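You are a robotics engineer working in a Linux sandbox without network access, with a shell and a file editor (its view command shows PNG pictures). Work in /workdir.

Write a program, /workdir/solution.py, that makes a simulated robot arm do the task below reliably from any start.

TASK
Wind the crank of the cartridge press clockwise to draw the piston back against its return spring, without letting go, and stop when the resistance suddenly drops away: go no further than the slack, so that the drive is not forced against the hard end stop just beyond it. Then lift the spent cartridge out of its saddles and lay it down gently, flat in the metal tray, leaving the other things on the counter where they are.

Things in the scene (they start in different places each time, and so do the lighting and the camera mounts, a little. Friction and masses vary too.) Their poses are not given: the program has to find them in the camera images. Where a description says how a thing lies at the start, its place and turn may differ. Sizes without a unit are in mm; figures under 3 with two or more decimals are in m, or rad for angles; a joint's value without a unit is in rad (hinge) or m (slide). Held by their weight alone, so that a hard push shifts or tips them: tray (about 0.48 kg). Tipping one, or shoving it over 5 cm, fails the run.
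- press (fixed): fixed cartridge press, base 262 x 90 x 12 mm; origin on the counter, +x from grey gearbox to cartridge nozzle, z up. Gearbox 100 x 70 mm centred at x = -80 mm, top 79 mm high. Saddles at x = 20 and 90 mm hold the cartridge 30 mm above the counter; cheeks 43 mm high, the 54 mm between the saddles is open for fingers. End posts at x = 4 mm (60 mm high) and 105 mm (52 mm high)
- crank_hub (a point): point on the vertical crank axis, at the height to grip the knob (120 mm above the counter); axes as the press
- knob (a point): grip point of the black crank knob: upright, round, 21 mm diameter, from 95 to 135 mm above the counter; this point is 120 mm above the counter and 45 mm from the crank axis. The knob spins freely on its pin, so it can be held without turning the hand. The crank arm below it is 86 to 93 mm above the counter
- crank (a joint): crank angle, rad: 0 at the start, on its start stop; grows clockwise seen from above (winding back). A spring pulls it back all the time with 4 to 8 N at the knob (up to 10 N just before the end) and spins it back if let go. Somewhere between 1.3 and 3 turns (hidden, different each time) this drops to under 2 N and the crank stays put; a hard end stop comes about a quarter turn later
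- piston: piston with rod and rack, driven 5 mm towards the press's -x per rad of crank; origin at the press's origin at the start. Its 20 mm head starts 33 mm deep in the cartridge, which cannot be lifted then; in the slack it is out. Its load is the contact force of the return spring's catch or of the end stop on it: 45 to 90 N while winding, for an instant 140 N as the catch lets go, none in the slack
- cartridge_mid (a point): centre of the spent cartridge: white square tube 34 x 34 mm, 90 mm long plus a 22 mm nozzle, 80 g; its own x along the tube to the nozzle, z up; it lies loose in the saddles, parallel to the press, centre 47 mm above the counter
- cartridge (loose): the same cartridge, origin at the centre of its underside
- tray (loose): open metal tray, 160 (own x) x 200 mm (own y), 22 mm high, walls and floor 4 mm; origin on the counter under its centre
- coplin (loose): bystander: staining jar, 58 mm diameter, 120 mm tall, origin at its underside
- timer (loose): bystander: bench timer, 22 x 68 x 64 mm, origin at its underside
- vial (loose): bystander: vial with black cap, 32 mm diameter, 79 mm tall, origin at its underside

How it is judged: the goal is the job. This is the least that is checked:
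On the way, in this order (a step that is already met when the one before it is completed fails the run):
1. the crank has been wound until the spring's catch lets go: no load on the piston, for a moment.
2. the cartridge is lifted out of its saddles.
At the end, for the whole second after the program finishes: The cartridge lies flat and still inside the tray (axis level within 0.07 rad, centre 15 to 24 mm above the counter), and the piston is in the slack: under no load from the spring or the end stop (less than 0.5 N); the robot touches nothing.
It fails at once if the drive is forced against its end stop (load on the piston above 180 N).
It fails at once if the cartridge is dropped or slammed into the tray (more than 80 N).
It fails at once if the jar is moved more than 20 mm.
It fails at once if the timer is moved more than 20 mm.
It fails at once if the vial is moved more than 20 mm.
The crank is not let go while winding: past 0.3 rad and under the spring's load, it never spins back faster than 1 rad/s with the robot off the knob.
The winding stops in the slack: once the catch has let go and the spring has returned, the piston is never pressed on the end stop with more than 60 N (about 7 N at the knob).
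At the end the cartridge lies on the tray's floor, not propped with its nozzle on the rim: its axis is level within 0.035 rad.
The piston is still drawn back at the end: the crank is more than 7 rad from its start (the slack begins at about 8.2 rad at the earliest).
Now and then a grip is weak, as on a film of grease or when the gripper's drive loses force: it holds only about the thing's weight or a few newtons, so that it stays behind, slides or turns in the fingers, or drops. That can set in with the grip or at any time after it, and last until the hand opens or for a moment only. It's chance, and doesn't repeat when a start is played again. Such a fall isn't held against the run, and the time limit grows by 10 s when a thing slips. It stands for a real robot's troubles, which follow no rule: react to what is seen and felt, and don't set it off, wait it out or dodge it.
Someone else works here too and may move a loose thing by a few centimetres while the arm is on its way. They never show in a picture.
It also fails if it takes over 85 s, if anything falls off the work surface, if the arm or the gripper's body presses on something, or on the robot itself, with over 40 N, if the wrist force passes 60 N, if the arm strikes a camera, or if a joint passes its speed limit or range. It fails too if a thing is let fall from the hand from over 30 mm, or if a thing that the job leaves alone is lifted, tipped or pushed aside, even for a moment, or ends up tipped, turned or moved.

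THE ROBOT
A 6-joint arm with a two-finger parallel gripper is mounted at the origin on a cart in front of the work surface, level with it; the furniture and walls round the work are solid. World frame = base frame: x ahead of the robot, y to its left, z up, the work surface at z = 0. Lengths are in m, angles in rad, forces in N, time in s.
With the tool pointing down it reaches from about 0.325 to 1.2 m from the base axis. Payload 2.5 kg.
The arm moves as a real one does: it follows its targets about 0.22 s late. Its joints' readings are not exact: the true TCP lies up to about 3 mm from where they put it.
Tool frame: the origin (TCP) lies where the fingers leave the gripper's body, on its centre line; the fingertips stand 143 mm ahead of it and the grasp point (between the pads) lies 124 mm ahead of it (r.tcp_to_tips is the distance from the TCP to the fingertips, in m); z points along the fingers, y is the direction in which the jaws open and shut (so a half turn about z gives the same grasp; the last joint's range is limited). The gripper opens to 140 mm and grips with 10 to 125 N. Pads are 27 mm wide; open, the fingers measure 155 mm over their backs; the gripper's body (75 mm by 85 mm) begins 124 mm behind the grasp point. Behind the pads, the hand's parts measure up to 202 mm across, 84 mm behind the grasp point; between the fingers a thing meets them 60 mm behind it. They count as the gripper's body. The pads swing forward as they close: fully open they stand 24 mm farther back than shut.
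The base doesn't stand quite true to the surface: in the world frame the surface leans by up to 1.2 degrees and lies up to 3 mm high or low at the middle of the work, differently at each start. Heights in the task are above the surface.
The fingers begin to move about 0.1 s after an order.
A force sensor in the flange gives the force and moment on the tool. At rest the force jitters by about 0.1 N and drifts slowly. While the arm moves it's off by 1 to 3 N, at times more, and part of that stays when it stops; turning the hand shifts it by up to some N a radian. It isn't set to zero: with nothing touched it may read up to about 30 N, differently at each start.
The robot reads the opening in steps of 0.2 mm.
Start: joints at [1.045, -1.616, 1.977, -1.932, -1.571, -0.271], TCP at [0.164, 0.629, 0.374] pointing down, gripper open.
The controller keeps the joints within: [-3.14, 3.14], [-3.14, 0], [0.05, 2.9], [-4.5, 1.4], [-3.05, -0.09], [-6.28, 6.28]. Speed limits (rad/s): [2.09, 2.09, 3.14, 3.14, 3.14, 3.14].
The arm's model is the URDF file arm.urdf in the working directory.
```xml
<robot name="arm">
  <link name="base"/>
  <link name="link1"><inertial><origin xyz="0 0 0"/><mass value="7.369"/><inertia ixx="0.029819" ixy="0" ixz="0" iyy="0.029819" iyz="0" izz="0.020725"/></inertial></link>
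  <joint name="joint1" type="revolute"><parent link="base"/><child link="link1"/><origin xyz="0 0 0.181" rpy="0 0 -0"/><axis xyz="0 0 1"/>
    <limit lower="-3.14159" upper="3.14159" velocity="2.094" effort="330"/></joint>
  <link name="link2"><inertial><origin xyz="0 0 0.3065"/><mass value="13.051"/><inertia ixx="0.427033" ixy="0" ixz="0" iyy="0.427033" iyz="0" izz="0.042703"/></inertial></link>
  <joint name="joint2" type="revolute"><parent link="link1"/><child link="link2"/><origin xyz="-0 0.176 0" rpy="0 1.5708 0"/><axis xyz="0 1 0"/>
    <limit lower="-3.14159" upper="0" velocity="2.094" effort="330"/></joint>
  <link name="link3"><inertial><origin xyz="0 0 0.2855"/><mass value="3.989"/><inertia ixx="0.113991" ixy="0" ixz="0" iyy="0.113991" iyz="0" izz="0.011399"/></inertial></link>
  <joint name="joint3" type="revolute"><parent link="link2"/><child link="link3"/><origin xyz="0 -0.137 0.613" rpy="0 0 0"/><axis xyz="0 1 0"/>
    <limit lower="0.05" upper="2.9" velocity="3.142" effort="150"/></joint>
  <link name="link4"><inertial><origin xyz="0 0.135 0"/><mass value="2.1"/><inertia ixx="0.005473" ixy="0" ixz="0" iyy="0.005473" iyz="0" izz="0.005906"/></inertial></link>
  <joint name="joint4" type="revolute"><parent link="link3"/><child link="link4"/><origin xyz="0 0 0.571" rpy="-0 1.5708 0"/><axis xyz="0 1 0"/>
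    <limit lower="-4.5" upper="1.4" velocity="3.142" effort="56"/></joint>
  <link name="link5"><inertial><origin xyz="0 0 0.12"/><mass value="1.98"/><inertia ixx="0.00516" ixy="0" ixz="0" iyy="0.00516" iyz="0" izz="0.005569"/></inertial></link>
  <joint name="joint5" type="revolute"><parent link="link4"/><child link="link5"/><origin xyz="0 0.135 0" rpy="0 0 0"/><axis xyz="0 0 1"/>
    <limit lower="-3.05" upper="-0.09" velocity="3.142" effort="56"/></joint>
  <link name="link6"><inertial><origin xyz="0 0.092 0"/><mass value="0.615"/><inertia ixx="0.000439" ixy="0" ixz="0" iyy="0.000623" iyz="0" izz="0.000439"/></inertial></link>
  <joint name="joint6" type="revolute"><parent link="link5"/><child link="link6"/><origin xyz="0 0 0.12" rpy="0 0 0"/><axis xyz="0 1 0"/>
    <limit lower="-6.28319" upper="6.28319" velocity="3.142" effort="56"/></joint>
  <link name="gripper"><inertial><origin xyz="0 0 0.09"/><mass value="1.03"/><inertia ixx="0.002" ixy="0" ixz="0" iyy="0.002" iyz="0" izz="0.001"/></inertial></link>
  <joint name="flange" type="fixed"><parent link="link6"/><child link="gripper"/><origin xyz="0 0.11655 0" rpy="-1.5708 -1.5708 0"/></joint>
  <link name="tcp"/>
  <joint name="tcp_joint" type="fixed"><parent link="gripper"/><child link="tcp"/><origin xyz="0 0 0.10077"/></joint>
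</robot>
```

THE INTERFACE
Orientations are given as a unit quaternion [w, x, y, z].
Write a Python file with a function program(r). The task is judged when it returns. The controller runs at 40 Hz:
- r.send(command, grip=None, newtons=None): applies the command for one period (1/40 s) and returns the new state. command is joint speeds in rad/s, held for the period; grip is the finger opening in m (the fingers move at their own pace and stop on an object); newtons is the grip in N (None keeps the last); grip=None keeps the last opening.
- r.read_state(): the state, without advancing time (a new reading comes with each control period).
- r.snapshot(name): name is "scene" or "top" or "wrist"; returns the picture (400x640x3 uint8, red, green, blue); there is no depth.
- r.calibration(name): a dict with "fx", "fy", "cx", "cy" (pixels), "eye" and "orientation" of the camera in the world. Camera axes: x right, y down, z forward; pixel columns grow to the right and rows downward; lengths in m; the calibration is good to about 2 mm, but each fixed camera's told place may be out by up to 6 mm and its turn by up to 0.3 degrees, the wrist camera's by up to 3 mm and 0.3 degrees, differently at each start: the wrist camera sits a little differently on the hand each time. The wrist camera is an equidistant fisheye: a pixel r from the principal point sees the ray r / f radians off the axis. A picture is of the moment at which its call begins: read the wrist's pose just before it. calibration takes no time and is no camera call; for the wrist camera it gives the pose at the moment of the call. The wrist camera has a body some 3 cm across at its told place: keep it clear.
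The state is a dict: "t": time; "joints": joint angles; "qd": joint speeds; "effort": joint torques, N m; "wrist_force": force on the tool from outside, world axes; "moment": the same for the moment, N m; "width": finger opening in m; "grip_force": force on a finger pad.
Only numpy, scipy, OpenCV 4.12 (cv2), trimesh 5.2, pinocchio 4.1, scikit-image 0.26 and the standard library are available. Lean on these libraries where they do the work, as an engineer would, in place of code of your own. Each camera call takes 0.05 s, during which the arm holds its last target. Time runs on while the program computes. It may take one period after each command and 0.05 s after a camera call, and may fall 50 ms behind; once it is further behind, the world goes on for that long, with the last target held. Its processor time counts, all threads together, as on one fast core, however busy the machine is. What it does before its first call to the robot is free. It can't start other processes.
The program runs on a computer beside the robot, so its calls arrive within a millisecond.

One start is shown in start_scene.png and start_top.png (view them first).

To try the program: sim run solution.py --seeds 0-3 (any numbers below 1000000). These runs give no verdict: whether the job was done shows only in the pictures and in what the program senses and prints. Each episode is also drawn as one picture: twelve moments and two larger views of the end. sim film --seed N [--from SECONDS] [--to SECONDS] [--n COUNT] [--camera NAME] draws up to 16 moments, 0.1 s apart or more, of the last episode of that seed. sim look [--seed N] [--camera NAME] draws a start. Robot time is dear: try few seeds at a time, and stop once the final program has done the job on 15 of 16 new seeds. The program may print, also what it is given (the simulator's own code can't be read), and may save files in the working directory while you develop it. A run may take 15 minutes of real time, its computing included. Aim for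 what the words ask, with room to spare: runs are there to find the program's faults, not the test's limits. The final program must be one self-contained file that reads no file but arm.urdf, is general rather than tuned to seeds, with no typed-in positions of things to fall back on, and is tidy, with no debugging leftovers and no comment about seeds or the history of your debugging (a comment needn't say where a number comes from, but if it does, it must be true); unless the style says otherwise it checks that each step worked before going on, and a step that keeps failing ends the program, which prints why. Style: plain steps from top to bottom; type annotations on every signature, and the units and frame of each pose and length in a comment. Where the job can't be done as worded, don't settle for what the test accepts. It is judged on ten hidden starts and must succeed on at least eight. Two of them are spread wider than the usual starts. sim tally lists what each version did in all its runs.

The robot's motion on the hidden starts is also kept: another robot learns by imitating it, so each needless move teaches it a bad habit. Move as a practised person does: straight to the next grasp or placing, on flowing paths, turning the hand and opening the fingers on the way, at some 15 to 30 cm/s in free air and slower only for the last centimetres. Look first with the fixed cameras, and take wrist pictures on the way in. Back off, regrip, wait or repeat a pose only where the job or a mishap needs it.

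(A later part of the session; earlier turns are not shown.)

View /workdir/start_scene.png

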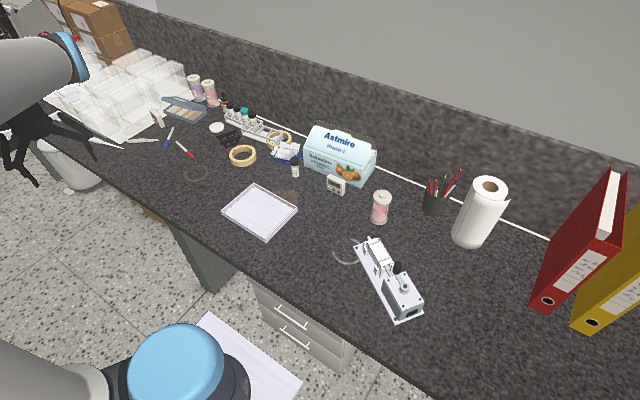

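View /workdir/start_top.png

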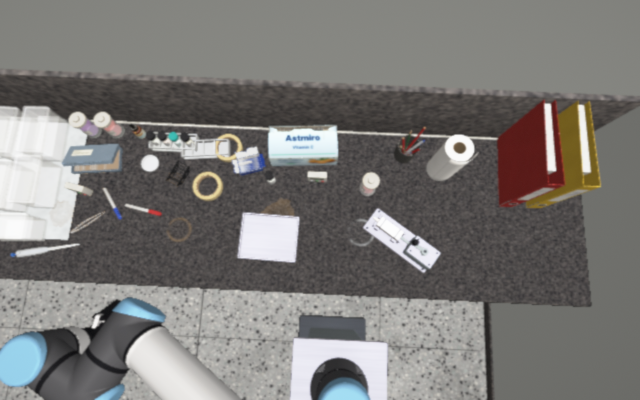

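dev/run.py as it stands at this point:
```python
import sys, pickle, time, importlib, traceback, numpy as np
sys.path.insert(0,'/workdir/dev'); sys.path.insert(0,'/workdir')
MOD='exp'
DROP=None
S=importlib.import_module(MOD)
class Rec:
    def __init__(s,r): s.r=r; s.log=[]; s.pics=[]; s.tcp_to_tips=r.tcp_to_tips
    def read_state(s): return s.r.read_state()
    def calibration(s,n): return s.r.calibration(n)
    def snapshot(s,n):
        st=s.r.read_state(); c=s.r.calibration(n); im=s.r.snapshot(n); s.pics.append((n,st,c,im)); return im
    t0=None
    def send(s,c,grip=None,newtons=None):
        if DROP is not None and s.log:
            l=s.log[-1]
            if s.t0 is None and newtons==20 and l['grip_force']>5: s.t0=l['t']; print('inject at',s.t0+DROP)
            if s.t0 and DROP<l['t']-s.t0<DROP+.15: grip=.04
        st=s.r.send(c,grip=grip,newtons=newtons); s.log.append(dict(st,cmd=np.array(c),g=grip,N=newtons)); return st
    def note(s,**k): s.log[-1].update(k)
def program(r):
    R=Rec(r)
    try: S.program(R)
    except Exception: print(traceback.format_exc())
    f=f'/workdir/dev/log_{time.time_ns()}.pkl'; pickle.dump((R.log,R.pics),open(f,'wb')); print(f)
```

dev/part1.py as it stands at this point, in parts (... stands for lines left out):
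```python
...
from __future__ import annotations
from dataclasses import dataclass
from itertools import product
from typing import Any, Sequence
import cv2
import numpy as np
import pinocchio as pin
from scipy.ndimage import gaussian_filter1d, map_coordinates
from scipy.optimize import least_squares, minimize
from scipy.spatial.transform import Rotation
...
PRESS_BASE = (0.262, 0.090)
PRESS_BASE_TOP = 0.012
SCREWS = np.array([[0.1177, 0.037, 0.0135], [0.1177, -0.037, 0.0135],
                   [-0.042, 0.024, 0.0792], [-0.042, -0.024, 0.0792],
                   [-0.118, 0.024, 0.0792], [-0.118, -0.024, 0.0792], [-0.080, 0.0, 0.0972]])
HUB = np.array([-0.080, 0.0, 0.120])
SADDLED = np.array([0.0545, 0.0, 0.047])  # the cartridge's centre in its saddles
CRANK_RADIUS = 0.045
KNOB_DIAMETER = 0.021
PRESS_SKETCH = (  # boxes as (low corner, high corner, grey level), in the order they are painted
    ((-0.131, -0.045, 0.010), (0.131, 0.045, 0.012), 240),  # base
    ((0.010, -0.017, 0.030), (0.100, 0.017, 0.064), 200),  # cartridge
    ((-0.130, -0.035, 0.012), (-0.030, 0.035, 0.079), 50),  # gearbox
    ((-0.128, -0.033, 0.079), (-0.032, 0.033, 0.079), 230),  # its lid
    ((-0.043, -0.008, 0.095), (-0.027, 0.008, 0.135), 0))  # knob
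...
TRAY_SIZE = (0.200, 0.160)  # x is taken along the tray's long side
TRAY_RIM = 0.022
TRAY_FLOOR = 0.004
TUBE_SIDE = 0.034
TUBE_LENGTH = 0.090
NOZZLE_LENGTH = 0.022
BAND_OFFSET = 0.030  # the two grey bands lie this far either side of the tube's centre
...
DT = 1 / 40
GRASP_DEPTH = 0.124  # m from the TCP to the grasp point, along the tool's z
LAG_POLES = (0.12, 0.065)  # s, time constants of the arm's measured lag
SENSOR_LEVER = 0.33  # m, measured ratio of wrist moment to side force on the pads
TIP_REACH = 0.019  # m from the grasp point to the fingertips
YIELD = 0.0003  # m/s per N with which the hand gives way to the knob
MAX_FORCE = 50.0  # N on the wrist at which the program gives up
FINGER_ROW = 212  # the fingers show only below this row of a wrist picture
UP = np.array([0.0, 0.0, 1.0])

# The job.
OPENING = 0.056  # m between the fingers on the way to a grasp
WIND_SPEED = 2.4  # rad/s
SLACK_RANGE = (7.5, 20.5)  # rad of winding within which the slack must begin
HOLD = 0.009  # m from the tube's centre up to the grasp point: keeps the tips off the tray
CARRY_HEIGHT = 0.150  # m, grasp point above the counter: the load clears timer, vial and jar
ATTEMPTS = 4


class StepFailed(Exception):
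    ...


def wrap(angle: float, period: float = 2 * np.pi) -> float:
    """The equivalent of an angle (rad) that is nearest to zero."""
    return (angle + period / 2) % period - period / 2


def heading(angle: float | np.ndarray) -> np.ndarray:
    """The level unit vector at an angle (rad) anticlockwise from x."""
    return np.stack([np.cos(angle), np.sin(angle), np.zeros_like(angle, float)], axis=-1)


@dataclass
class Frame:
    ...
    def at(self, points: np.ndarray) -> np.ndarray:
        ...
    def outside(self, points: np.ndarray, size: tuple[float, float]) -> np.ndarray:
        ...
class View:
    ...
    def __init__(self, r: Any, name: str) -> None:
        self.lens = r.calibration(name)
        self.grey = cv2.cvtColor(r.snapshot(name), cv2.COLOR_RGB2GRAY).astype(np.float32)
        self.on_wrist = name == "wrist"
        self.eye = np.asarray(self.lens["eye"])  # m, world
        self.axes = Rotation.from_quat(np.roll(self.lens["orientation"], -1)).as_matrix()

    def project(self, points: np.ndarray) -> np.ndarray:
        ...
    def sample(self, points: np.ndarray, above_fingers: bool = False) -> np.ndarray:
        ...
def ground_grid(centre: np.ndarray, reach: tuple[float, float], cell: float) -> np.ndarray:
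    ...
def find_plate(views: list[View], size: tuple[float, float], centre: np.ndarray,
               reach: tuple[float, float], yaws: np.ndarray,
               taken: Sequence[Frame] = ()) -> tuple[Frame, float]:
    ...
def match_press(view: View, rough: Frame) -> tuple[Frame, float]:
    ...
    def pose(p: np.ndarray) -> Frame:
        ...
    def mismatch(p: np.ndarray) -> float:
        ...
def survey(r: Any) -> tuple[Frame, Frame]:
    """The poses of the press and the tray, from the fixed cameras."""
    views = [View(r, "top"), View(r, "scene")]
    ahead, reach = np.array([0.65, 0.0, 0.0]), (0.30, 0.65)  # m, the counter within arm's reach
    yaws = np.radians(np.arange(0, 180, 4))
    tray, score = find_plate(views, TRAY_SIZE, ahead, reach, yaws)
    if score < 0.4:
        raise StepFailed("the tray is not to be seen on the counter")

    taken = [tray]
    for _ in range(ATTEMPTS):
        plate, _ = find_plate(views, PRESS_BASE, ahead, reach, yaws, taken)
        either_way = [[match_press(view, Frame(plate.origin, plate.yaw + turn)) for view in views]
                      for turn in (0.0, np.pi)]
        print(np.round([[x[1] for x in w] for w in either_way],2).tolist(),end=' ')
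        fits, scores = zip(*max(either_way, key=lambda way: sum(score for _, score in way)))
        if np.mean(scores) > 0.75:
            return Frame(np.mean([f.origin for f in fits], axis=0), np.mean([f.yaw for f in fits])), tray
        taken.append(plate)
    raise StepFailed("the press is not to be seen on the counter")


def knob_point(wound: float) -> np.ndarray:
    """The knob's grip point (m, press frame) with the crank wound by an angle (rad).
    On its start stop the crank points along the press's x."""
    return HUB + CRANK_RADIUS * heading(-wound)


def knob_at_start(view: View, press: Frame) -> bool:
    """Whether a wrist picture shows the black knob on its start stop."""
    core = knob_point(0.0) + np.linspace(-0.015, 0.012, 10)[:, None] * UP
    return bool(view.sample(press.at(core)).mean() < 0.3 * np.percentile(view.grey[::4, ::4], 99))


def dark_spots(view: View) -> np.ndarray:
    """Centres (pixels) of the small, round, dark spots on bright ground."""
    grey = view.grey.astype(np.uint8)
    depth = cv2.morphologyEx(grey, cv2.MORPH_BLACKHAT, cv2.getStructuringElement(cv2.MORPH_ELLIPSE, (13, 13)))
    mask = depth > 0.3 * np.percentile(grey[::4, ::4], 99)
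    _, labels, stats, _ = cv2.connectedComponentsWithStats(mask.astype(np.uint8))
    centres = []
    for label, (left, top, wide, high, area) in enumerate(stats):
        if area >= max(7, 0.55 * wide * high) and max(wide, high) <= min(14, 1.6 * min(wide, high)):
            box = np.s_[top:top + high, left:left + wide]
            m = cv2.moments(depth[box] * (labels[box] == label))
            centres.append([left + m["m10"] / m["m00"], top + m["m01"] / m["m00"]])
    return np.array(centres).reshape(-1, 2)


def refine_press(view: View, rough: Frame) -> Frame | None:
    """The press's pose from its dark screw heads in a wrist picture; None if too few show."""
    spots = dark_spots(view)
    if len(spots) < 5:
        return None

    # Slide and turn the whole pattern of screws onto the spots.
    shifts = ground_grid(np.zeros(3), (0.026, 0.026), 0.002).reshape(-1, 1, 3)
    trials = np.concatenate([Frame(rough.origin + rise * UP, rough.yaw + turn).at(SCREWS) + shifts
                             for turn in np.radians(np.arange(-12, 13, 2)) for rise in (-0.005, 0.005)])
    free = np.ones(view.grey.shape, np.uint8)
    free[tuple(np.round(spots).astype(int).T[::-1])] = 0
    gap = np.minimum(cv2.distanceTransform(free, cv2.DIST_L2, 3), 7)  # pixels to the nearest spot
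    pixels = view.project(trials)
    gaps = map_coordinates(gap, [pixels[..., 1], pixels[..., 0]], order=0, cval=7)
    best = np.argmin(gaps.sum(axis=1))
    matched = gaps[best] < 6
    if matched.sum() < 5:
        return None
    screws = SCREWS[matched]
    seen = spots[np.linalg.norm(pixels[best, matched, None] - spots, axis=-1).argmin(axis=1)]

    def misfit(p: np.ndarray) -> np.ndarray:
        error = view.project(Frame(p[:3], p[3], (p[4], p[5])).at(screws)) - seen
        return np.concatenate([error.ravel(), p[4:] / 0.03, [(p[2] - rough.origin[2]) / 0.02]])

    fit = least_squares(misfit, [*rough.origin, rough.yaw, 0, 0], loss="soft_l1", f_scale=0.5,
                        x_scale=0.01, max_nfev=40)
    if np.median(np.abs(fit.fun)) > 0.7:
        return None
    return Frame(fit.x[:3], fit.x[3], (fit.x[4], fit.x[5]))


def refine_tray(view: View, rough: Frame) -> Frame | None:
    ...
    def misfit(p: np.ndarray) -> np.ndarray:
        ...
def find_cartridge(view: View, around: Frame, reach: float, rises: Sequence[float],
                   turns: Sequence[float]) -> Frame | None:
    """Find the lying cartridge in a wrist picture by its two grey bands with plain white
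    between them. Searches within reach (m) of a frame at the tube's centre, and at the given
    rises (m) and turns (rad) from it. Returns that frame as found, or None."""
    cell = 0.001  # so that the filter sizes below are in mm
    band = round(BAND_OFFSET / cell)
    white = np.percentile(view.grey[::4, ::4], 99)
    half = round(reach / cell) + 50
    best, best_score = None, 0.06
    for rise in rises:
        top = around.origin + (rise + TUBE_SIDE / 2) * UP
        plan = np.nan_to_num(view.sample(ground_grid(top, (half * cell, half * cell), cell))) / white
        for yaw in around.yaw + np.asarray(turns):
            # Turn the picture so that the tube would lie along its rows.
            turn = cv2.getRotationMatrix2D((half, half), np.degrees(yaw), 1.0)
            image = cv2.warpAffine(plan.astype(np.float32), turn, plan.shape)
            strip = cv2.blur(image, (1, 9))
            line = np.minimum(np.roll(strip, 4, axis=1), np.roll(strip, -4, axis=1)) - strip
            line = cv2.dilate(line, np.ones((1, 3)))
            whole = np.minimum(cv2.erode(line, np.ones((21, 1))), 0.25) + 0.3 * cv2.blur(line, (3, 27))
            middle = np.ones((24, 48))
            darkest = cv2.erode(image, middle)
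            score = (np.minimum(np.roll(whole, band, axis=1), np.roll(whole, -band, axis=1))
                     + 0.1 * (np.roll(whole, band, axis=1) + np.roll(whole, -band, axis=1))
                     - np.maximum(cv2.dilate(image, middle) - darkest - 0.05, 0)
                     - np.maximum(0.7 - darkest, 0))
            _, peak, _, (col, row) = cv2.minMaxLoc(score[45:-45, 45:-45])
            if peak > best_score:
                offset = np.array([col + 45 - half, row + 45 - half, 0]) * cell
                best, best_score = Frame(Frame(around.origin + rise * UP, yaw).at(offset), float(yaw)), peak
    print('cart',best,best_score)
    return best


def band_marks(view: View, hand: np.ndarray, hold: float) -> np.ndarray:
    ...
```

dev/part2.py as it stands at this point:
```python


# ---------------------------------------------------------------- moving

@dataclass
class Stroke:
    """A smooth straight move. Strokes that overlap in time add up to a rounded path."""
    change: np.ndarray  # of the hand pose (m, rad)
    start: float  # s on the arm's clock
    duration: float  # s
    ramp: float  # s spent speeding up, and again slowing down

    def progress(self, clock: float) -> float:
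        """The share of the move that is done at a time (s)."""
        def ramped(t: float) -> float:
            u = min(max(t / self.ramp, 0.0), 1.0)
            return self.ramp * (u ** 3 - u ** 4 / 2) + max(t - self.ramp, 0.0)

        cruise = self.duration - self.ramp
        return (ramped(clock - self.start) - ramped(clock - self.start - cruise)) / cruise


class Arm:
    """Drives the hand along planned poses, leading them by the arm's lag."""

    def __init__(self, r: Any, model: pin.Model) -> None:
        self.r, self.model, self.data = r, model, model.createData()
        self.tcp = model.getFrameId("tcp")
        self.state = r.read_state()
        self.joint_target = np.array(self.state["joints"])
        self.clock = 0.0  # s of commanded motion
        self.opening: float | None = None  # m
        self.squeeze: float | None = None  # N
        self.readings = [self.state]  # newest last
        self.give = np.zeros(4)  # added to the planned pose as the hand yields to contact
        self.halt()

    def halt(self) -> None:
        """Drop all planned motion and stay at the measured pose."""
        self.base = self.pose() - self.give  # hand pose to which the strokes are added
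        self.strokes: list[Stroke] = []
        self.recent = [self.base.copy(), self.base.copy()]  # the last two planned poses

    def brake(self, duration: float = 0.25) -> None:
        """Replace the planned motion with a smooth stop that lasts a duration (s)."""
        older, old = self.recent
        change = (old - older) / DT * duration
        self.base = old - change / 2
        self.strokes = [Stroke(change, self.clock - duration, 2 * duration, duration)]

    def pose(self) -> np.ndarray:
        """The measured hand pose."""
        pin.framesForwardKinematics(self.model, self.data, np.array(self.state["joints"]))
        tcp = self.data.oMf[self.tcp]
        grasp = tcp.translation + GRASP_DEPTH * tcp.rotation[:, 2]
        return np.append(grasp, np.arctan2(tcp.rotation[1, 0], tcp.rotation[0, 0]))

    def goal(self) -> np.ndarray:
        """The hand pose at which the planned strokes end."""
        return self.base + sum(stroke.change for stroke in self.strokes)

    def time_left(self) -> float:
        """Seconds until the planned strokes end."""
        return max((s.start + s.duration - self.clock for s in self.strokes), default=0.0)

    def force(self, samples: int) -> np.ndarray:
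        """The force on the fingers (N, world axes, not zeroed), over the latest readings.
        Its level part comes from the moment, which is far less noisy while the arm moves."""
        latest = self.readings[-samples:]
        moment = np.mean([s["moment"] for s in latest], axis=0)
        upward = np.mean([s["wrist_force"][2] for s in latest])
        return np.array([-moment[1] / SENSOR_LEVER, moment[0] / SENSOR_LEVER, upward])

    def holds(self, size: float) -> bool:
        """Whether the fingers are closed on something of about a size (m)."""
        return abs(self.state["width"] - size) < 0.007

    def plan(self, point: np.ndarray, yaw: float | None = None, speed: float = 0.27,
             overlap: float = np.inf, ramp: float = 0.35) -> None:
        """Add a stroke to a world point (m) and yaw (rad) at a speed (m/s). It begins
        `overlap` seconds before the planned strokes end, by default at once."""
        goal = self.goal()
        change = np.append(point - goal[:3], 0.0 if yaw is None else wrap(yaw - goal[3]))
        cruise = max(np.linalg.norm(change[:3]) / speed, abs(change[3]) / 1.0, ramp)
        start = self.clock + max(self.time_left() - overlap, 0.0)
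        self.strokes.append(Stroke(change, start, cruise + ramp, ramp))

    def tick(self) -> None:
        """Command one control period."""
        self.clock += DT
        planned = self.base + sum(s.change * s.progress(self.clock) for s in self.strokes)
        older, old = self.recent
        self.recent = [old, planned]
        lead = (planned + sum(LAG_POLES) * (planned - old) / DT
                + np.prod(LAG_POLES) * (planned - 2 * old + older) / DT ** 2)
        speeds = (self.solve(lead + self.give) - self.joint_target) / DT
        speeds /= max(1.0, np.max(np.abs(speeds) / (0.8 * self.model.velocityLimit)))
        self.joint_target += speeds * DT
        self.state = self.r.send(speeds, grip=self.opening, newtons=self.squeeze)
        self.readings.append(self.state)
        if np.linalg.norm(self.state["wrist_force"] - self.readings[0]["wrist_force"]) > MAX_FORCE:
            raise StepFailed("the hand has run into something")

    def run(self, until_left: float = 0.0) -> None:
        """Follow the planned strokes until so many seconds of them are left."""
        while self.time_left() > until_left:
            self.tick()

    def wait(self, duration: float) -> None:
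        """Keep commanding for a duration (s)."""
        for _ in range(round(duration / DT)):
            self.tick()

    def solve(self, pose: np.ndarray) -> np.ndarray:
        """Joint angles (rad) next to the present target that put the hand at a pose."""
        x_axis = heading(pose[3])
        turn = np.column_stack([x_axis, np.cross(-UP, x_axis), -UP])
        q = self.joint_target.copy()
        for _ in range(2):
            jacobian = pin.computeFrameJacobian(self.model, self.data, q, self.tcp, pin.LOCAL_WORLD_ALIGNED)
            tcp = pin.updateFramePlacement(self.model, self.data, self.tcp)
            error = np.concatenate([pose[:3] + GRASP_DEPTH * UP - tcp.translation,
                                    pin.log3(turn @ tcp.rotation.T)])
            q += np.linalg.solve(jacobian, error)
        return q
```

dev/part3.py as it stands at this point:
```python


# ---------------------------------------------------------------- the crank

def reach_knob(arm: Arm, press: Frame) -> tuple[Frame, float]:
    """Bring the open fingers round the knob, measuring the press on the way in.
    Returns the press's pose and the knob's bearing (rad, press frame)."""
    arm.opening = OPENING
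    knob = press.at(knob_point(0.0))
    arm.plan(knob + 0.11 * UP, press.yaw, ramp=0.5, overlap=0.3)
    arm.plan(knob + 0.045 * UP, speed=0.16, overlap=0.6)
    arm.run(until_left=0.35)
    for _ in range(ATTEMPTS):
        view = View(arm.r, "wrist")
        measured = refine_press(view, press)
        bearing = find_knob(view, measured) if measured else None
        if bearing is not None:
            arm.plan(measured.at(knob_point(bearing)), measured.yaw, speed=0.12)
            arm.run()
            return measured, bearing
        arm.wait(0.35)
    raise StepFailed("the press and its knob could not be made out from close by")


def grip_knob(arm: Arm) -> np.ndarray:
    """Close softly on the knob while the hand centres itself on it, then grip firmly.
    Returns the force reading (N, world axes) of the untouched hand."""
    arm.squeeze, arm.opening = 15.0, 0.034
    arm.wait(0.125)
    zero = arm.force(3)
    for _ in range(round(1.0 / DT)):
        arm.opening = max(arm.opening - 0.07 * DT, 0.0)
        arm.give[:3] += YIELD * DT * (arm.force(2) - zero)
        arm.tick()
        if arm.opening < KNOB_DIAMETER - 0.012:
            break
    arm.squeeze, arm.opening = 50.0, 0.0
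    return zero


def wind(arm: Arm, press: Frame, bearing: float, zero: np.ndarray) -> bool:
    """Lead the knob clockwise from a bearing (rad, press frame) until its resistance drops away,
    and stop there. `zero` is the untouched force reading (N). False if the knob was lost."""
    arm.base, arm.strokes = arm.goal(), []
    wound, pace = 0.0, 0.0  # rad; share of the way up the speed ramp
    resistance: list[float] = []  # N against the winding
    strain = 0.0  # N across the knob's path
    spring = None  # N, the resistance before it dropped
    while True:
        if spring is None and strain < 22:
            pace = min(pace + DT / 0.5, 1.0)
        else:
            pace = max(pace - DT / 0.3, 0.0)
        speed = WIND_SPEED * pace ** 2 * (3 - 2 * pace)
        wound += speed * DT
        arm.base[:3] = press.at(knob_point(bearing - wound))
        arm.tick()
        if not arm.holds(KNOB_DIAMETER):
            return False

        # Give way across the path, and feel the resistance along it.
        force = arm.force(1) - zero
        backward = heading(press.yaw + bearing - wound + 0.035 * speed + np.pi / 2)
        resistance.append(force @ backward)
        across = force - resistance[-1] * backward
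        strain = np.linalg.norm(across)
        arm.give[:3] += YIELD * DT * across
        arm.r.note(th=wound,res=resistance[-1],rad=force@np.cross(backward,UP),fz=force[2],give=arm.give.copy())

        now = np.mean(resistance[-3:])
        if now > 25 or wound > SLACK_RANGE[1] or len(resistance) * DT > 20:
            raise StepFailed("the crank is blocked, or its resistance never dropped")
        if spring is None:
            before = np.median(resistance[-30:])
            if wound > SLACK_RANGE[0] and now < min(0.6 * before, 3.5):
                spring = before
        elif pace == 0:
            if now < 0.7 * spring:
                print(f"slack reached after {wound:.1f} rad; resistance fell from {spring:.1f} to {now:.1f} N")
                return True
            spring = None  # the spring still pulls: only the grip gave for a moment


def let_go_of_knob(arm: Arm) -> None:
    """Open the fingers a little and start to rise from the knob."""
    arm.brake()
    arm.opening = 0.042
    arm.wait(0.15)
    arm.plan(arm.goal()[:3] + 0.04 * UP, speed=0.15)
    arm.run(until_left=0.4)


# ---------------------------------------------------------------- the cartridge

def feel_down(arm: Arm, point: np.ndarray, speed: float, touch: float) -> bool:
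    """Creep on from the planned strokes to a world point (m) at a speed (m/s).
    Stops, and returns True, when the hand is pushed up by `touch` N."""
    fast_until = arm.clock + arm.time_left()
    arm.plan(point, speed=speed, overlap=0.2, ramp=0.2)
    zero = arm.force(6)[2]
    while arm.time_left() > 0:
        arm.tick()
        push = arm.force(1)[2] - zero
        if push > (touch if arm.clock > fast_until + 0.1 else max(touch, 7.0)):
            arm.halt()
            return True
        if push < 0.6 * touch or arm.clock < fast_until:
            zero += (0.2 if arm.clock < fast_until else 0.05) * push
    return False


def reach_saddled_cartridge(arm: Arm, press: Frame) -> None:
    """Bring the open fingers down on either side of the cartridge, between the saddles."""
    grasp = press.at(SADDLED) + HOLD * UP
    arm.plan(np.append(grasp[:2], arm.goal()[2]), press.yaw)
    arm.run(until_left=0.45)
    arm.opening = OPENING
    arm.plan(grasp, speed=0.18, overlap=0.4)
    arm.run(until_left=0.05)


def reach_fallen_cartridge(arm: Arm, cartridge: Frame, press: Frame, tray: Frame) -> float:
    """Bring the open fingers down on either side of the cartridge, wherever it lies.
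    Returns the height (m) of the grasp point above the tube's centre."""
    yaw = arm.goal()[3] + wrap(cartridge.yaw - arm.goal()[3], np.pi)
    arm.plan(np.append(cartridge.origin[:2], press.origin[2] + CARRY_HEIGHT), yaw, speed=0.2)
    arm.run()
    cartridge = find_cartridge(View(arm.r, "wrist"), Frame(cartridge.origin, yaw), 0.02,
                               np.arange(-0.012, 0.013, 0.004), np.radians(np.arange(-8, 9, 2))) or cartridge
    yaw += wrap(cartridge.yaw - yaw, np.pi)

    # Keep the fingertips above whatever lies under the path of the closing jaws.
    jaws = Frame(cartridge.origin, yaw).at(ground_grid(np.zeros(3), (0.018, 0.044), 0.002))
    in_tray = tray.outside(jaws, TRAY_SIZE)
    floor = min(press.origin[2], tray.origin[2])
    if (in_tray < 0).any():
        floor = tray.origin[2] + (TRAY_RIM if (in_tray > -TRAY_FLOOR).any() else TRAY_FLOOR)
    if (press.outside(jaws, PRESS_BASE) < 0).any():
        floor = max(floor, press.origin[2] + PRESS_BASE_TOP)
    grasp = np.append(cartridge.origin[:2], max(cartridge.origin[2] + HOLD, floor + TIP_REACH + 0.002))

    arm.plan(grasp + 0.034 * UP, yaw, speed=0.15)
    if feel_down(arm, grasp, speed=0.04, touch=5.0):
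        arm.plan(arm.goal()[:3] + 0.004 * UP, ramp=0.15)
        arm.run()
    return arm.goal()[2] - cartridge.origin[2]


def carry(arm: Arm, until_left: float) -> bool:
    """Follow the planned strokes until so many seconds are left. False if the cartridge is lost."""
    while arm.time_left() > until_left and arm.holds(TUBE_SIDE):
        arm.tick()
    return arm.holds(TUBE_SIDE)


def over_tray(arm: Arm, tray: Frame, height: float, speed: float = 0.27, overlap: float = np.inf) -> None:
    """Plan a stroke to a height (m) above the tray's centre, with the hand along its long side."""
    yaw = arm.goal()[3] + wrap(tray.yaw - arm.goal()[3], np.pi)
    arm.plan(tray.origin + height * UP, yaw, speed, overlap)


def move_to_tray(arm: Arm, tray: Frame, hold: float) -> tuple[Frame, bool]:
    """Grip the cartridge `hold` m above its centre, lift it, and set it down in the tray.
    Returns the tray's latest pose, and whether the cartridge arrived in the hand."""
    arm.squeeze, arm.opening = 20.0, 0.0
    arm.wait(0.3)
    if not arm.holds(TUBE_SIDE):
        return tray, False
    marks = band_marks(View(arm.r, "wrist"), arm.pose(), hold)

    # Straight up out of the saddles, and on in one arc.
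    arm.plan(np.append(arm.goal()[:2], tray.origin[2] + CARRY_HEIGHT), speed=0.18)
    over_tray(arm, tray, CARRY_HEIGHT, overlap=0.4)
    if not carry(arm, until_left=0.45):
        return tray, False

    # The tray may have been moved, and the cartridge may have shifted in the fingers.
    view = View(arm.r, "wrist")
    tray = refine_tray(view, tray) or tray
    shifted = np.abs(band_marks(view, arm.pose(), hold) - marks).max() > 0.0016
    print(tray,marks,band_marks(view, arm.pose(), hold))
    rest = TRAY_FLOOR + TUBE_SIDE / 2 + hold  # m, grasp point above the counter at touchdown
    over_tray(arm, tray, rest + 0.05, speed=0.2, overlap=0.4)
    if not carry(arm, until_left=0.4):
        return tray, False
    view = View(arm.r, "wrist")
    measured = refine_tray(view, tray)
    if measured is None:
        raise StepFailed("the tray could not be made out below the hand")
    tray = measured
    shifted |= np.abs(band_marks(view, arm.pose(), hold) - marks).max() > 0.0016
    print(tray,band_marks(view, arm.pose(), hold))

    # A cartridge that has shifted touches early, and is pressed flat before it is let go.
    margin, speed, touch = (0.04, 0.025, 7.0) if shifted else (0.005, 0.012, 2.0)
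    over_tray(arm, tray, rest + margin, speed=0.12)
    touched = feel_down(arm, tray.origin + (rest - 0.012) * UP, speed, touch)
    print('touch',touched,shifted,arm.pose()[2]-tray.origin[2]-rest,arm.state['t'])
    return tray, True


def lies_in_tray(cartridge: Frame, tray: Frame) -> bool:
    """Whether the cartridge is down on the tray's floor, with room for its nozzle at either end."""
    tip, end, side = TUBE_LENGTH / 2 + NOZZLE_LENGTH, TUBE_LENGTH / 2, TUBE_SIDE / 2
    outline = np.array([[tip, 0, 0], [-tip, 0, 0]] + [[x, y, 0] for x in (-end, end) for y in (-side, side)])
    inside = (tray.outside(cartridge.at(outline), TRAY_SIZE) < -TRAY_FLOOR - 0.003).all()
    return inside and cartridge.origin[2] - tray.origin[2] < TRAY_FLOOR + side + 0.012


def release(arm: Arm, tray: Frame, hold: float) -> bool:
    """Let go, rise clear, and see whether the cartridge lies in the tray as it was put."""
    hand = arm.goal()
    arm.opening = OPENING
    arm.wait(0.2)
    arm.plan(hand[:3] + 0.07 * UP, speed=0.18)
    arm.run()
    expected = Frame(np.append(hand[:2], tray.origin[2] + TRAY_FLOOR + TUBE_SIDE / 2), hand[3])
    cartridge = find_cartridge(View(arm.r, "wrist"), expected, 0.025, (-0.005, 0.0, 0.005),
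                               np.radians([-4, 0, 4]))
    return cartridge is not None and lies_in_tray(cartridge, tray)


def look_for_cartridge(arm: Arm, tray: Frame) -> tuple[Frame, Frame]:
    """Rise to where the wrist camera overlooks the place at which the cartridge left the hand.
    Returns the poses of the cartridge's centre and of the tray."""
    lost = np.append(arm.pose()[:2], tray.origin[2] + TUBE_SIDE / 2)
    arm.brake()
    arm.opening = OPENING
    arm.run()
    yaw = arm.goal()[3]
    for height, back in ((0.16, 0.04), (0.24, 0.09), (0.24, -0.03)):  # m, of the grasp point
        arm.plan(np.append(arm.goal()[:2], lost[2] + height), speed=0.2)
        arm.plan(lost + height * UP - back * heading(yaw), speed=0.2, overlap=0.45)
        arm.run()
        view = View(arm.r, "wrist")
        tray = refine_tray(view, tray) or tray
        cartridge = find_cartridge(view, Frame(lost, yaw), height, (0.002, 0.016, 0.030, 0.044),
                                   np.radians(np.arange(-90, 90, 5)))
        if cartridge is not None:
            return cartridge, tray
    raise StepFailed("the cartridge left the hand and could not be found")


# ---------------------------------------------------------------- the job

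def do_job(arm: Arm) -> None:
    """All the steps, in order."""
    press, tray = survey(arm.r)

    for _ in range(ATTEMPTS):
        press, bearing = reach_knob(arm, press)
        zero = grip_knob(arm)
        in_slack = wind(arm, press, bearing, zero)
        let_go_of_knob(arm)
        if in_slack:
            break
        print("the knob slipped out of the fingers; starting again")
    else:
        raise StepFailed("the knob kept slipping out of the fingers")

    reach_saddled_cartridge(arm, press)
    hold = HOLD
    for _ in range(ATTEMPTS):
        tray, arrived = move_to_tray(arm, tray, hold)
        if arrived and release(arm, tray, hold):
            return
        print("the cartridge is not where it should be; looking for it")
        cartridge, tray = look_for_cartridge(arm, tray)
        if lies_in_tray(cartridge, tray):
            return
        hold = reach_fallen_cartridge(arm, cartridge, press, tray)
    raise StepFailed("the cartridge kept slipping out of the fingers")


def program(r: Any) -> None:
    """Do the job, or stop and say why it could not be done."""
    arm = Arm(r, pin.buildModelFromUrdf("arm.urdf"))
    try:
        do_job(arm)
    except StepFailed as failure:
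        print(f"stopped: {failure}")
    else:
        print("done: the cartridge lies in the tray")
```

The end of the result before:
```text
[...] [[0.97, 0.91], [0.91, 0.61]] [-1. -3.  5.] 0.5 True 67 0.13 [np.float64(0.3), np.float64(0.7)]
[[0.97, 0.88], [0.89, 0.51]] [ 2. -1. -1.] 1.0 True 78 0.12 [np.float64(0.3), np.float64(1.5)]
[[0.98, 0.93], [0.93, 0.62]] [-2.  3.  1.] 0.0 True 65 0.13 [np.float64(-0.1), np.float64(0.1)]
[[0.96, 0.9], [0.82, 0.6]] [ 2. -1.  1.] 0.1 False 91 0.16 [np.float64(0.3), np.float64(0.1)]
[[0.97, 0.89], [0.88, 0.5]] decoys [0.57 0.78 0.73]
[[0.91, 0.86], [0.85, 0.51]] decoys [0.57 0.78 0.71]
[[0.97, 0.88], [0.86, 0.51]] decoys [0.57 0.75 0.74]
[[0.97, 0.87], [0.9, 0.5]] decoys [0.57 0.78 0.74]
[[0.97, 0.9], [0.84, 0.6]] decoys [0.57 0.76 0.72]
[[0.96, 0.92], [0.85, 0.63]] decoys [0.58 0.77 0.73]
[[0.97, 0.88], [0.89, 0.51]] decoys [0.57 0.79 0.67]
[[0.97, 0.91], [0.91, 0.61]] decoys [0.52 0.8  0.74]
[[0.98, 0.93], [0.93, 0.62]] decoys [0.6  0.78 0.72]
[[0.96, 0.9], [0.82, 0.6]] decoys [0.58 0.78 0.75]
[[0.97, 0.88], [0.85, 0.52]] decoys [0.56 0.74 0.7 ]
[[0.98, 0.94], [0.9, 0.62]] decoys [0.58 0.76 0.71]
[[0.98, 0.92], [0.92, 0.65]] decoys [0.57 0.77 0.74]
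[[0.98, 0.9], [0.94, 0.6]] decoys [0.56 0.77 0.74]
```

```bash
cd /workdir/dev; python - <<'E'
s=open('part1.py').read()
a=s.index("    taken = [tray]\n"); b=s.index("def knob_point")
s=s[:a]+'''    # Try the likeliest bright oblongs, either way round, until one looks like the press.
    taken, press, likeness = [tray], None, 0.8
    while len(taken) <= ATTEMPTS and likeness < 0.87:
        plate, _ = find_plate(views, PRESS_BASE, ahead, reach, yaws, taken)
        taken.append(plate)
        for turn in (0.0, np.pi):
            fits, scores = zip(*[match_press(view, Frame(plate.origin, plate.yaw + turn)) for view in views])
            if np.mean(scores) > likeness:
                likeness = np.mean(scores)
                press = Frame(np.mean([f.origin for f in fits], axis=0), np.mean([f.yaw for f in fits]))
    if press is None:
        raise StepFailed("the press is not to be seen on the counter")
    return press, tray


'''+s[b:]
s=s.replace(".mean() < 0.3 * np.percentile(view.grey[::4, ::4], 99))",".mean() < 0.55 * view.white)")
s=s.replace("0.3 * np.percentile(grey[::4, ::4], 99)","0.27 * view.white")
s=s.replace("    white = np.percentile(view.grey[::4, ::4], 99)\n","").replace("cell))) / white","cell))) / view.white")
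s=s.replace('''        self.on_wrist =''','''        self.white = float(np.percentile(self.grey[::4, ::4], 99))
        self.on_wrist =''')
s=s.replace("np.radians(np.arange(-12, 13, 2)) for rise in (-0.005, 0.005)","np.radians(np.arange(-6, 7, 1.5)) for rise in (-0.005, 0.005)")
s=s.replace("OPENING = 0.056  # m between the fingers on the way to a grasp\n","""LOOK_OPENING = 0.085  # m between the fingers, so that they hide no part of the press
KNOB_OPENING = 0.042  # m between the fingers as they pass the knob
TUBE_OPENING = 0.056  # m between the fingers as they pass the cartridge
""")
s=s.replace('''def heading(angle: float | np.ndarray)''','''def heading(angle: float | np.ndarray)''')
open('part1.py','w').write(s)

s=open('part2.py').read()
s=s.replace("(u ** 3 - u ** 4 / 2)","(u ** 6 - 3 * u ** 5 + 2.5 * u ** 4)").replace("ramp: float = 0.35","ramp: float = 0.4")
open('part2.py','w').write(s)
E
cat > part3.py <<'E'


# ---------------------------------------------------------------- the crank

def reach_knob(arm: Arm, press: Frame) -> Frame:
    """Bring the open fingers round the knob. Returns the press's pose as measured on the way in."""
    knob = press.at(knob_point(0.0))
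    arm.plan(knob + 0.11 * UP, press.yaw, overlap=0.3, ramp=0.6)
    arm.plan(knob + 0.045 * UP, speed=0.15, overlap=0.65)
    arm.run(until_left=2.0)
    arm.opening = LOOK_OPENING
    arm.run(until_left=0.4)
    for _ in range(ATTEMPTS):
        view = View(arm.r, "wrist")
        measured = refine_press(view, press)
        if measured is not None and knob_at_start(view, measured):
            arm.opening = KNOB_OPENING
            arm.plan(measured.at(knob_point(0.0)), measured.yaw, speed=0.12)
            arm.run()
            return measured
        arm.wait(0.4)
    raise StepFailed("the press and its knob could not be made out from close by")


def grip_knob(arm: Arm) -> np.ndarray:
    """Close softly on the knob while the hand centres itself on it, then grip firmly.
    Returns the force reading (N, world axes) of the untouched hand."""
    arm.squeeze, arm.opening = 15.0, 0.032
    arm.wait(0.1)
    zero = arm.force(2)
    while arm.opening > KNOB_DIAMETER - 0.012:
        arm.opening -= 0.07 * DT
        arm.give[:3] += YIELD * DT * (arm.force(2) - zero)
        arm.tick()
    arm.squeeze, arm.opening = 50.0, 0.0
    return zero


def wind(arm: Arm, press: Frame, zero: np.ndarray) -> bool:
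    """Lead the knob clockwise until its resistance drops away, and stop there.
    `zero` is the untouched force reading (N, world axes). False if the knob is not held."""
    arm.base, arm.strokes = arm.goal(), []
    wound = 0.0  # rad
    pace = 0.0  # share of the way up the speed ramp
    resistance: list[float] = []  # N against the winding, one per period
    strain = 0.0  # N across the knob's path
    spring = None  # N, the resistance before it dropped; None until it has
    while arm.holds(KNOB_DIAMETER):
        if spring is None and strain < 24:
            pace = min(pace + DT / 0.5, 1.0)
        else:
            pace = max(pace - DT / 0.3, 0.0)
        speed = WIND_SPEED * pace ** 2 * (3 - 2 * pace)
        wound += speed * DT
        arm.base[:3] = press.at(knob_point(wound))
        arm.tick()

        # Feel the resistance along the path, and give way across it.
        force = arm.force(1) - zero
        backward = heading(press.yaw - (wound - RESIDUAL_LAG * speed) + np.pi / 2)
        resistance.append(force @ backward)
        across = force - resistance[-1] * backward
        strain = np.linalg.norm(across)
        arm.give[:3] += YIELD * DT * across
        arm.r.note(th=wound,res=resistance[-1],rad=force@np.cross(backward,UP),fz=force[2],give=arm.give.copy())

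        now = np.mean(resistance[-3:])
        if now > 25 or wound > SLACK_RANGE[1] or len(resistance) * DT > 20:
            raise StepFailed("the crank is blocked, or its resistance never dropped")
        if spring is None:
            before = np.median(resistance[-30:])
            if wound > SLACK_RANGE[0] and now < 0.6 * before:
                spring = before
        elif pace == 0:
            if now < 0.7 * spring:
                print(f"in the slack at {wound:.1f} rad: the resistance fell from {spring:.1f} to {now:.1f} N")
                return True
            spring = None  # the spring still pulls: it was the grip that gave for a moment
    return False


def let_go_of_knob(arm: Arm) -> None:
    """Open the fingers a little and start to rise from the knob."""
    arm.brake()
    arm.opening = KNOB_OPENING
    arm.wait(0.1)
    arm.plan(arm.goal()[:3] + 0.04 * UP, speed=0.15)
    arm.run(until_left=0.45)


# ---------------------------------------------------------------- the cartridge

def feel_down(arm: Arm, point: np.ndarray, speed: float, touch: float) -> bool:
    """Creep on from the planned strokes to a world point (m) at a speed (m/s).
    Stops, and returns True, when the hand is pushed up by `touch` N."""
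    creeping_from = arm.clock + arm.time_left()
    arm.plan(point, speed=speed, overlap=0.25, ramp=0.2)
    zero = arm.force(6)[2]
    while arm.time_left() > 0:
        arm.tick()
        push = arm.force(1)[2] - zero
        creeping = arm.clock > creeping_from  # before that, the reading is noisy
        if push > (touch if creeping else 7.0):
            arm.halt()
            return True
        if push < 1.2 or not creeping:
            zero += (0.05 if creeping else 0.2) * push
    return False


def reach_saddled_cartridge(arm: Arm, press: Frame) -> None:
    """Bring the open fingers down on either side of the cartridge, between the saddles."""
    grasp = press.at(SADDLED) + HOLD * UP
    arm.plan(np.append(grasp[:2], arm.goal()[2]), press.yaw, speed=0.22)
    arm.run(until_left=0.45)
    arm.opening = TUBE_OPENING
    arm.plan(grasp, speed=0.18)
    arm.run(until_left=0.1)


def reach_fallen_cartridge(arm: Arm, cartridge: Frame, press: Frame, tray: Frame) -> float:
    """Bring the open fingers down on either side of the cartridge, wherever it lies.
    Returns the height (m) of the grasp point above the tube's centre."""
    yaw = arm.goal()[3] + wrap(cartridge.yaw - arm.goal()[3], np.pi)
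    arm.plan(np.append(cartridge.origin[:2], press.origin[2] + CARRY_HEIGHT), yaw, speed=0.2)
    arm.run(until_left=0.1)
    cartridge = find_cartridge(View(arm.r, "wrist"), Frame(cartridge.origin, yaw), 0.02,
                               (-0.008, -0.004, 0.0, 0.004, 0.008), np.radians(np.arange(-6, 7, 2))) or cartridge
    yaw += wrap(cartridge.yaw - yaw, np.pi)

    # Keep the fingertips above whatever lies under the path of the closing jaws.
    jaws = Frame(cartridge.origin, yaw).at(ground_grid(np.zeros(3), (0.018, 0.044), 0.002))
    off_tray = tray.outside(jaws, TRAY_SIZE)
    floor = max(press.origin[2], tray.origin[2])
    if (off_tray < 0).any():
        floor = tray.origin[2] + (TRAY_RIM if (off_tray > -TRAY_FLOOR).any() else TRAY_FLOOR)
    if (press.outside(jaws, PRESS_BASE) < 0).any():
        floor = max(floor, press.origin[2] + PRESS_BASE_TOP)
    grasp = np.append(cartridge.origin[:2], max(cartridge.origin[2] + HOLD, floor + TIP_REACH + 0.003))

    arm.plan(grasp + 0.04 * UP, yaw, speed=0.15)
    if feel_down(arm, grasp, speed=0.03, touch=4.0):
        arm.plan(arm.goal()[:3] + 0.003 * UP, ramp=0.15)
        arm.run()
    return arm.goal()[2] - cartridge.origin[2]


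def carry(arm: Arm, until_left: float) -> bool:
    """Follow the planned strokes until so many seconds are left. False if the cartridge is lost."""
    while arm.time_left() > until_left and arm.holds(TUBE_SIDE):
        arm.tick()
    return arm.holds(TUBE_SIDE)


def plan_over_tray(arm: Arm, tray: Frame, height: float, speed: float, overlap: float = np.inf) -> None:
    """Plan a stroke to a height (m) above the tray's centre, with the hand along its long side."""
    yaw = arm.goal()[3] + wrap(tray.yaw - arm.goal()[3], np.pi)
    arm.plan(tray.origin + height * UP, yaw, speed, overlap)


def move_to_tray(arm: Arm, tray: Frame, hold: float, sure: bool) -> tuple[Frame, bool]:
    """Grip the cartridge `hold` m above its centre, lift it, and set it down in the tray. `sure`
    says that it lies level and `hold` is exact. Returns the tray's latest pose, and whether the
    cartridge was set down."""
    arm.squeeze, arm.opening = 20.0, 0.0
    arm.wait(0.275)
    if not arm.holds(TUBE_SIDE):
        return tray, False
    marks = band_marks(View(arm.r, "wrist"), arm.pose(), hold)

    # Straight up, and on to the tray in one arc.
    arm.plan(np.append(arm.goal()[:2], tray.origin[2] + CARRY_HEIGHT), speed=0.18)
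    plan_over_tray(arm, tray, CARRY_HEIGHT, speed=0.27, overlap=0.45)

    # Look twice on the way down: the tray may be moved, and the cartridge may shift in the fingers.
    rest = TRAY_FLOOR + TUBE_SIDE / 2 + hold  # m, grasp point above the counter at touchdown
    for until_left, height in ((0.45, rest + 0.05), (0.4, None)):
        if not carry(arm, until_left):
            return tray, False
        view = View(arm.r, "wrist")
        measured = refine_tray(view, tray)
        tray = measured or tray
        sure &= np.abs(band_marks(view, arm.pose(), hold) - marks).max() < 0.0016
        print(measured,band_marks(view, arm.pose(), hold)-marks)
        if height is not None:
            plan_over_tray(arm, tray, height, speed=0.18, overlap=0.45)

    # If in doubt, expect an early touch, and press the cartridge flat before letting go.
    margin, speed, touch = (0.005, 0.012, 2.0) if sure and measured else (0.035, 0.02, 5.0)
    plan_over_tray(arm, tray, rest + margin, speed=0.12)
    touched = feel_down(arm, tray.origin + (rest - 0.02) * UP, speed, touch)
    print('touch',touched,sure,arm.pose()[2]-tray.origin[2]-rest,arm.state['t'])
    return tray, touched


def lies_in_tray(cartridge: Frame, tray: Frame) -> bool:
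    """Whether the cartridge is clear of the tray's rim, and so flat on its floor,
    at whichever end its nozzle is."""
    tip, end, side = TUBE_LENGTH / 2 + NOZZLE_LENGTH, TUBE_LENGTH / 2, TUBE_SIDE / 2
    outline = np.array([[tip, 0, 0], [-tip, 0, 0]] + [[x, y, 0] for x in (-end, end) for y in (-side, side)])
    return bool((tray.outside(cartridge.at(outline), TRAY_SIZE) < -TRAY_FLOOR - 0.004).all())


def release(arm: Arm, tray: Frame) -> bool:
    """Let go, rise clear, and see whether the cartridge lies in the tray as it was put."""
    hand = arm.goal()
    arm.opening = TUBE_OPENING
    arm.wait(0.15)
    arm.plan(hand[:3] + 0.07 * UP, speed=0.18)
    arm.run()
    view = View(arm.r, "wrist")
    expected = Frame(np.append(hand[:2], tray.origin[2] + TRAY_FLOOR + TUBE_SIDE / 2), hand[3])
    cartridge = find_cartridge(view, expected, 0.025, (-0.005, 0.0, 0.005), np.radians([-4, 0, 4]))
    return cartridge is not None and lies_in_tray(cartridge, refine_tray(view, tray) or tray)


def look_for_cartridge(arm: Arm, tray: Frame) -> tuple[Frame, Frame]:
    """Rise to where the wrist camera overlooks the place at which the cartridge left the hand.
    Returns the poses of the cartridge's centre and of the tray."""
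    lost = np.append(arm.pose()[:2], tray.origin[2] + TUBE_SIDE / 2)
    arm.brake()
    arm.opening = TUBE_OPENING
    arm.run()
    yaw = arm.goal()[3]
    for height, back in ((0.16, 0.04), (0.24, 0.12), (0.24, -0.05)):  # m, of the grasp point
        arm.plan(np.append(arm.goal()[:2], lost[2] + height), speed=0.2)
        arm.plan(lost + height * UP - back * heading(yaw), speed=0.2, overlap=0.5)
        arm.run()
        view = View(arm.r, "wrist")
        tray = refine_tray(view, tray) or tray
        cartridge = find_cartridge(view, Frame(lost, yaw), height, (0.002, 0.016, 0.030, 0.044),
                                   np.radians(np.arange(-90, 90, 5)))
        if cartridge is not None:
            return cartridge, tray
    raise StepFailed("the cartridge left the hand and could not be found")


def in_saddles(cartridge: Frame, press: Frame) -> bool:
    """Whether a cartridge that was found lies back in its saddles."""
    offset = cartridge.origin - press.at(SADDLED)
    return bool(np.linalg.norm(offset[:2]) < 0.006 and offset[2] < 0.01
                and abs(wrap(cartridge.yaw - press.yaw, np.pi)) < 0.1)


# ---------------------------------------------------------------- the job

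def do_job(arm: Arm) -> None:
    """All the steps, in order."""
    press, tray = survey(arm.r)

    for _ in range(ATTEMPTS):
        press = reach_knob(arm, press)
        zero = grip_knob(arm)
        in_slack = wind(arm, press, zero)
        let_go_of_knob(arm)
        if in_slack:
            break
        print("the knob is not in the fingers; starting again")
    else:
        raise StepFailed("the knob kept slipping out of the fingers")

    cartridge = Frame(press.at(SADDLED), press.yaw)
    for _ in range(ATTEMPTS):
        saddled = in_saddles(cartridge, press)
        if saddled:
            reach_saddled_cartridge(arm, press)
            hold = HOLD
        else:
            hold = reach_fallen_cartridge(arm, cartridge, press, tray)
        tray, set_down = move_to_tray(arm, tray, hold, sure=saddled)
        if set_down and release(arm, tray):
            return
        print("the cartridge is not where it should be; looking for it")
        cartridge, tray = look_for_cartridge(arm, tray)
        if lies_in_tray(cartridge, tray):
            return
    raise StepFailed("the cartridge kept slipping out of the fingers")


def program(r: Any) -> None:
    """Do the job, or stop and say why it could not be done."""
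    arm = Arm(r, pin.buildModelFromUrdf("arm.urdf"))
    try:
        do_job(arm)
    except StepFailed as failure:
        print(f"stopped: {failure}")
    else:
        print("done: the cartridge lies in the tray")
E
sed -i 's/^SENSOR_LEVER/RESIDUAL_LAG = 0.035  # s by which the arm still trails a pose that is led by those\nSENSOR_LEVER/' part1.py
cat part1.py part2.py part3.py > exp.py; cd ..; sim run dev/run.py --seeds 9-16 | grep -v drawn
```

```text
seed 9: ran (18.39 s, 0.14 s of it while the program computed)
  peaks (forces smoothed over 0.04 s; joint_speed as a share of its limit): {'wrist_N': 18.24, 'joint_speed': 0.29}; upsets: ['tray was moved 22 mm at 14.3 s']
  printed:
    in the slack at 11.3 rad: the resistance fell from 8.8 to 0.2 N
    Frame(origin=array([0.51104845, 0.21138621, 0.00131458]), yaw=np.float64(1.749741314208681), lean=(0.0, 0.0)) [0. 0.]
    Frame(origin=array([ 5.11472788e-01,  2.10465306e-01, -4.17598462e-04]), yaw=np.float64(1.7500978500354805), lean=(0.0, 0.0)) [0. 0.]
    touch True True 0.0011790406719070223 16.0667
    cart Frame(origin=array([0.51158137, 0.20947209, 0.0205824 ]), yaw=1.7501021926414186, lean=(0.0, 0.0)) 0.17293033003807068
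    done: the cartridge lies in the tray
    /workdir/dev/log_1799215061072923241.pkl
seed 10: ran (19.43 s, 0.11 s of it while the program computed)
  peaks (forces smoothed over 0.04 s; joint_speed as a share of its limit): {'wrist_N': 16.1, 'joint_speed': 0.34}
  printed:
    in the slack at 13.6 rad: the resistance fell from 10.1 to 0.6 N
    Frame(origin=array([0.44411179, 0.28747819, 0.00426539]), yaw=np.float64(1.839684044478323), lean=(0.0, 0.0)) [0. 0.]
    Frame(origin=array([0.44536526, 0.28729769, 0.00427753]), yaw=np.float64(1.8407429145162073), lean=(0.0, 0.0)) [0. 0.]
    touch True True 0.0009518344623253121 17.1083
    cart Frame(origin=array([0.44590972, 0.28536162, 0.02527753]), yaw=1.8407462316400847, lean=(0.0, 0.0)) 0.40233737230300903
    done: the cartridge lies in the tray
    /workdir/dev/log_1799215060267911866.pkl
seed 11: ran (20.85 s, 0.1 s of it while the program computed)
  peaks (forces smoothed over 0.04 s; joint_speed as a share of its limit): {'wrist_N': 21.98, 'joint_speed': 0.3}
  printed:
    in the slack at 16.9 rad: the resistance fell from 10.3 to 0.1 N
    Frame(origin=array([ 0.44219456,  0.257543  , -0.00415997]), yaw=np.float64(1.7573845389099374), lean=(0.0, 0.0)) [0. 0.]
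    Frame(origin=array([ 0.44480281,  0.25499873, -0.00830674]), yaw=np.float64(1.7493778593030707), lean=(0.0, 0.0)) [0. 0.]
    touch True True 0.0009483933708659444 18.525
    cart Frame(origin=array([0.44505272, 0.2591114 , 0.01769326]), yaw=1.749381045089766, lean=(0.0, 0.0)) 0.4320162534713745
    done: the cartridge lies in the tray
    /workdir/dev/log_1799215061119465035.pkl
seed 12: ran (19.4 s, 0.1 s of it while the program computed)
  peaks (forces smoothed over 0.04 s; joint_speed as a share of its limit): {'wrist_N': 16.23, 'joint_speed': 0.36}
  printed:
    in the slack at 14.9 rad: the resistance fell from 9.5 to 0.6 N
    Frame(origin=array([4.92482249e-01, 2.74405612e-01, 3.24735713e-04]), yaw=np.float64(1.5473925941510283), lean=(0.0, 0.0)) [0. 0.]
    Frame(origin=array([4.92807135e-01, 2.74516013e-01, 2.58713262e-05]), yaw=np.float64(1.5465340771380809), lean=(0.0, 0.0)) [0. 0.]
    touch True True 0.0010939291273065303 17.075
    cart Frame(origin=array([0.49285292, 0.27452389, 0.02102587]), yaw=1.5465378189797947, lean=(0.0, 0.0)) 0.4122048318386078
    done: the cartridge lies in the tray
    /workdir/dev/log_1799215058237492003.pkl
seed 13: ran (19.72 s, 0.1 s of it while the program computed)
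  peaks (forces smoothed over 0.04 s; joint_speed as a share of its limit): {'wrist_N': 18.79, 'joint_speed': 0.32}; upsets: ['tray was moved 32 mm at 1.6 s']
  printed:
    in the slack at 17.5 rad: the resistance fell from 9.6 to 0.2 N
    Frame(origin=array([0.42524121, 0.27352917, 0.0054227 ]), yaw=np.float64(1.5241220011474812), lean=(0.0, 0.0)) [0. 0.]
    Frame(origin=array([0.42534861, 0.27349461, 0.00518689]), yaw=np.float64(1.5226924520525402), lean=(0.0, 0.0)) [0. 0.]
    touch True True 0.0003867180566573328 17.4
    cart Frame(origin=array([0.42836508, 0.2723584 , 0.02618689]), yaw=1.5226943135240083, lean=(0.0, 0.0)) 0.32837510108947754
    done: the cartridge lies in the tray
    /workdir/dev/log_1799215078107604856.pkl
seed 14: ran (17.45 s, 0.12 s of it while the program computed)
  peaks (forces smoothed over 0.04 s; joint_speed as a share of its limit): {'wrist_N': 15.72, 'joint_speed': 0.3}
  printed:
    in the slack at 12.0 rad: the resistance fell from 9.3 to -0.0 N
    Frame(origin=array([ 0.5522037 ,  0.26329396, -0.00154267]), yaw=np.float64(1.582288406128431), lean=(0.0, 0.0)) [0.0005 0.    ]
    Frame(origin=array([ 0.55270585,  0.26301929, -0.00170778]), yaw=np.float64(1.5828071003647965), lean=(0.0, 0.0)) [0. 0.]
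    touch True True 0.0004098636364490496 15.15
    cart Frame(origin=array([0.55570367, 0.26204615, 0.01929222]), yaw=1.5828097027152963, lean=(0.0, 0.0)) 0.3590810298919678
    done: the cartridge lies in the tray
    /workdir/dev/log_1799215076243976493.pkl
seed 15: ran (18.18 s, 0.16 s of it while the program computed)
  peaks (forces smoothed over 0.04 s; joint_speed as a share of its limit): {'wrist_N': 15.94, 'joint_speed': 0.33}
  printed:
    in the slack at 12.9 rad: the resistance fell from 9.5 to 0.8 N
    Frame(origin=array([0.44224232, 0.25996966, 0.00316357]), yaw=np.float64(1.827718209346891), lean=(0.0, 0.0)) [0. 0.]
    Frame(origin=array([4.45090780e-01, 2.54297713e-01, 2.72477555e-04]), yaw=np.float64(1.8110595139994476), lean=(0.0, 0.0)) [0. 0.]
    touch True True -6.113519116853622e-05 15.8583
    cart Frame(origin=array([0.44528113, 0.25332085, 0.02127248]), yaw=1.8110629597956598, lean=(0.0, 0.0)) 0.13790155947208405
    done: the cartridge lies in the tray
    /workdir/dev/log_1799215079766925132.pkl
seed 16: ran (18.82 s, 0.12 s of it while the program computed)
  peaks (forces smoothed over 0.04 s; joint_speed as a share of its limit): {'wrist_N': 16.11, 'joint_speed': 0.29}; upsets: ['tray was moved 20 mm at 2.0 s']
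  printed:
    in the slack at 12.4 rad: the resistance fell from 9.2 to 0.5 N
    Frame(origin=array([0.52239182, 0.27816957, 0.00305312]), yaw=np.float64(1.8675939148769243), lean=(0.0, 0.0)) [0. 0.]
    Frame(origin=array([0.52284041, 0.27839166, 0.00338773]), yaw=np.float64(1.8683152341250133), lean=(0.0, 0.0)) [0. 0.]
    touch True True -0.00025681286646200147 16.5
    cart Frame(origin=array([0.52404167, 0.27771135, 0.02438773]), yaw=1.8683120113513985, lean=(0.0, 0.0)) 0.25191909074783325
    done: the cartridge lies in the tray
    /workdir/dev/log_1799215080843269722.pkl
8 run
```

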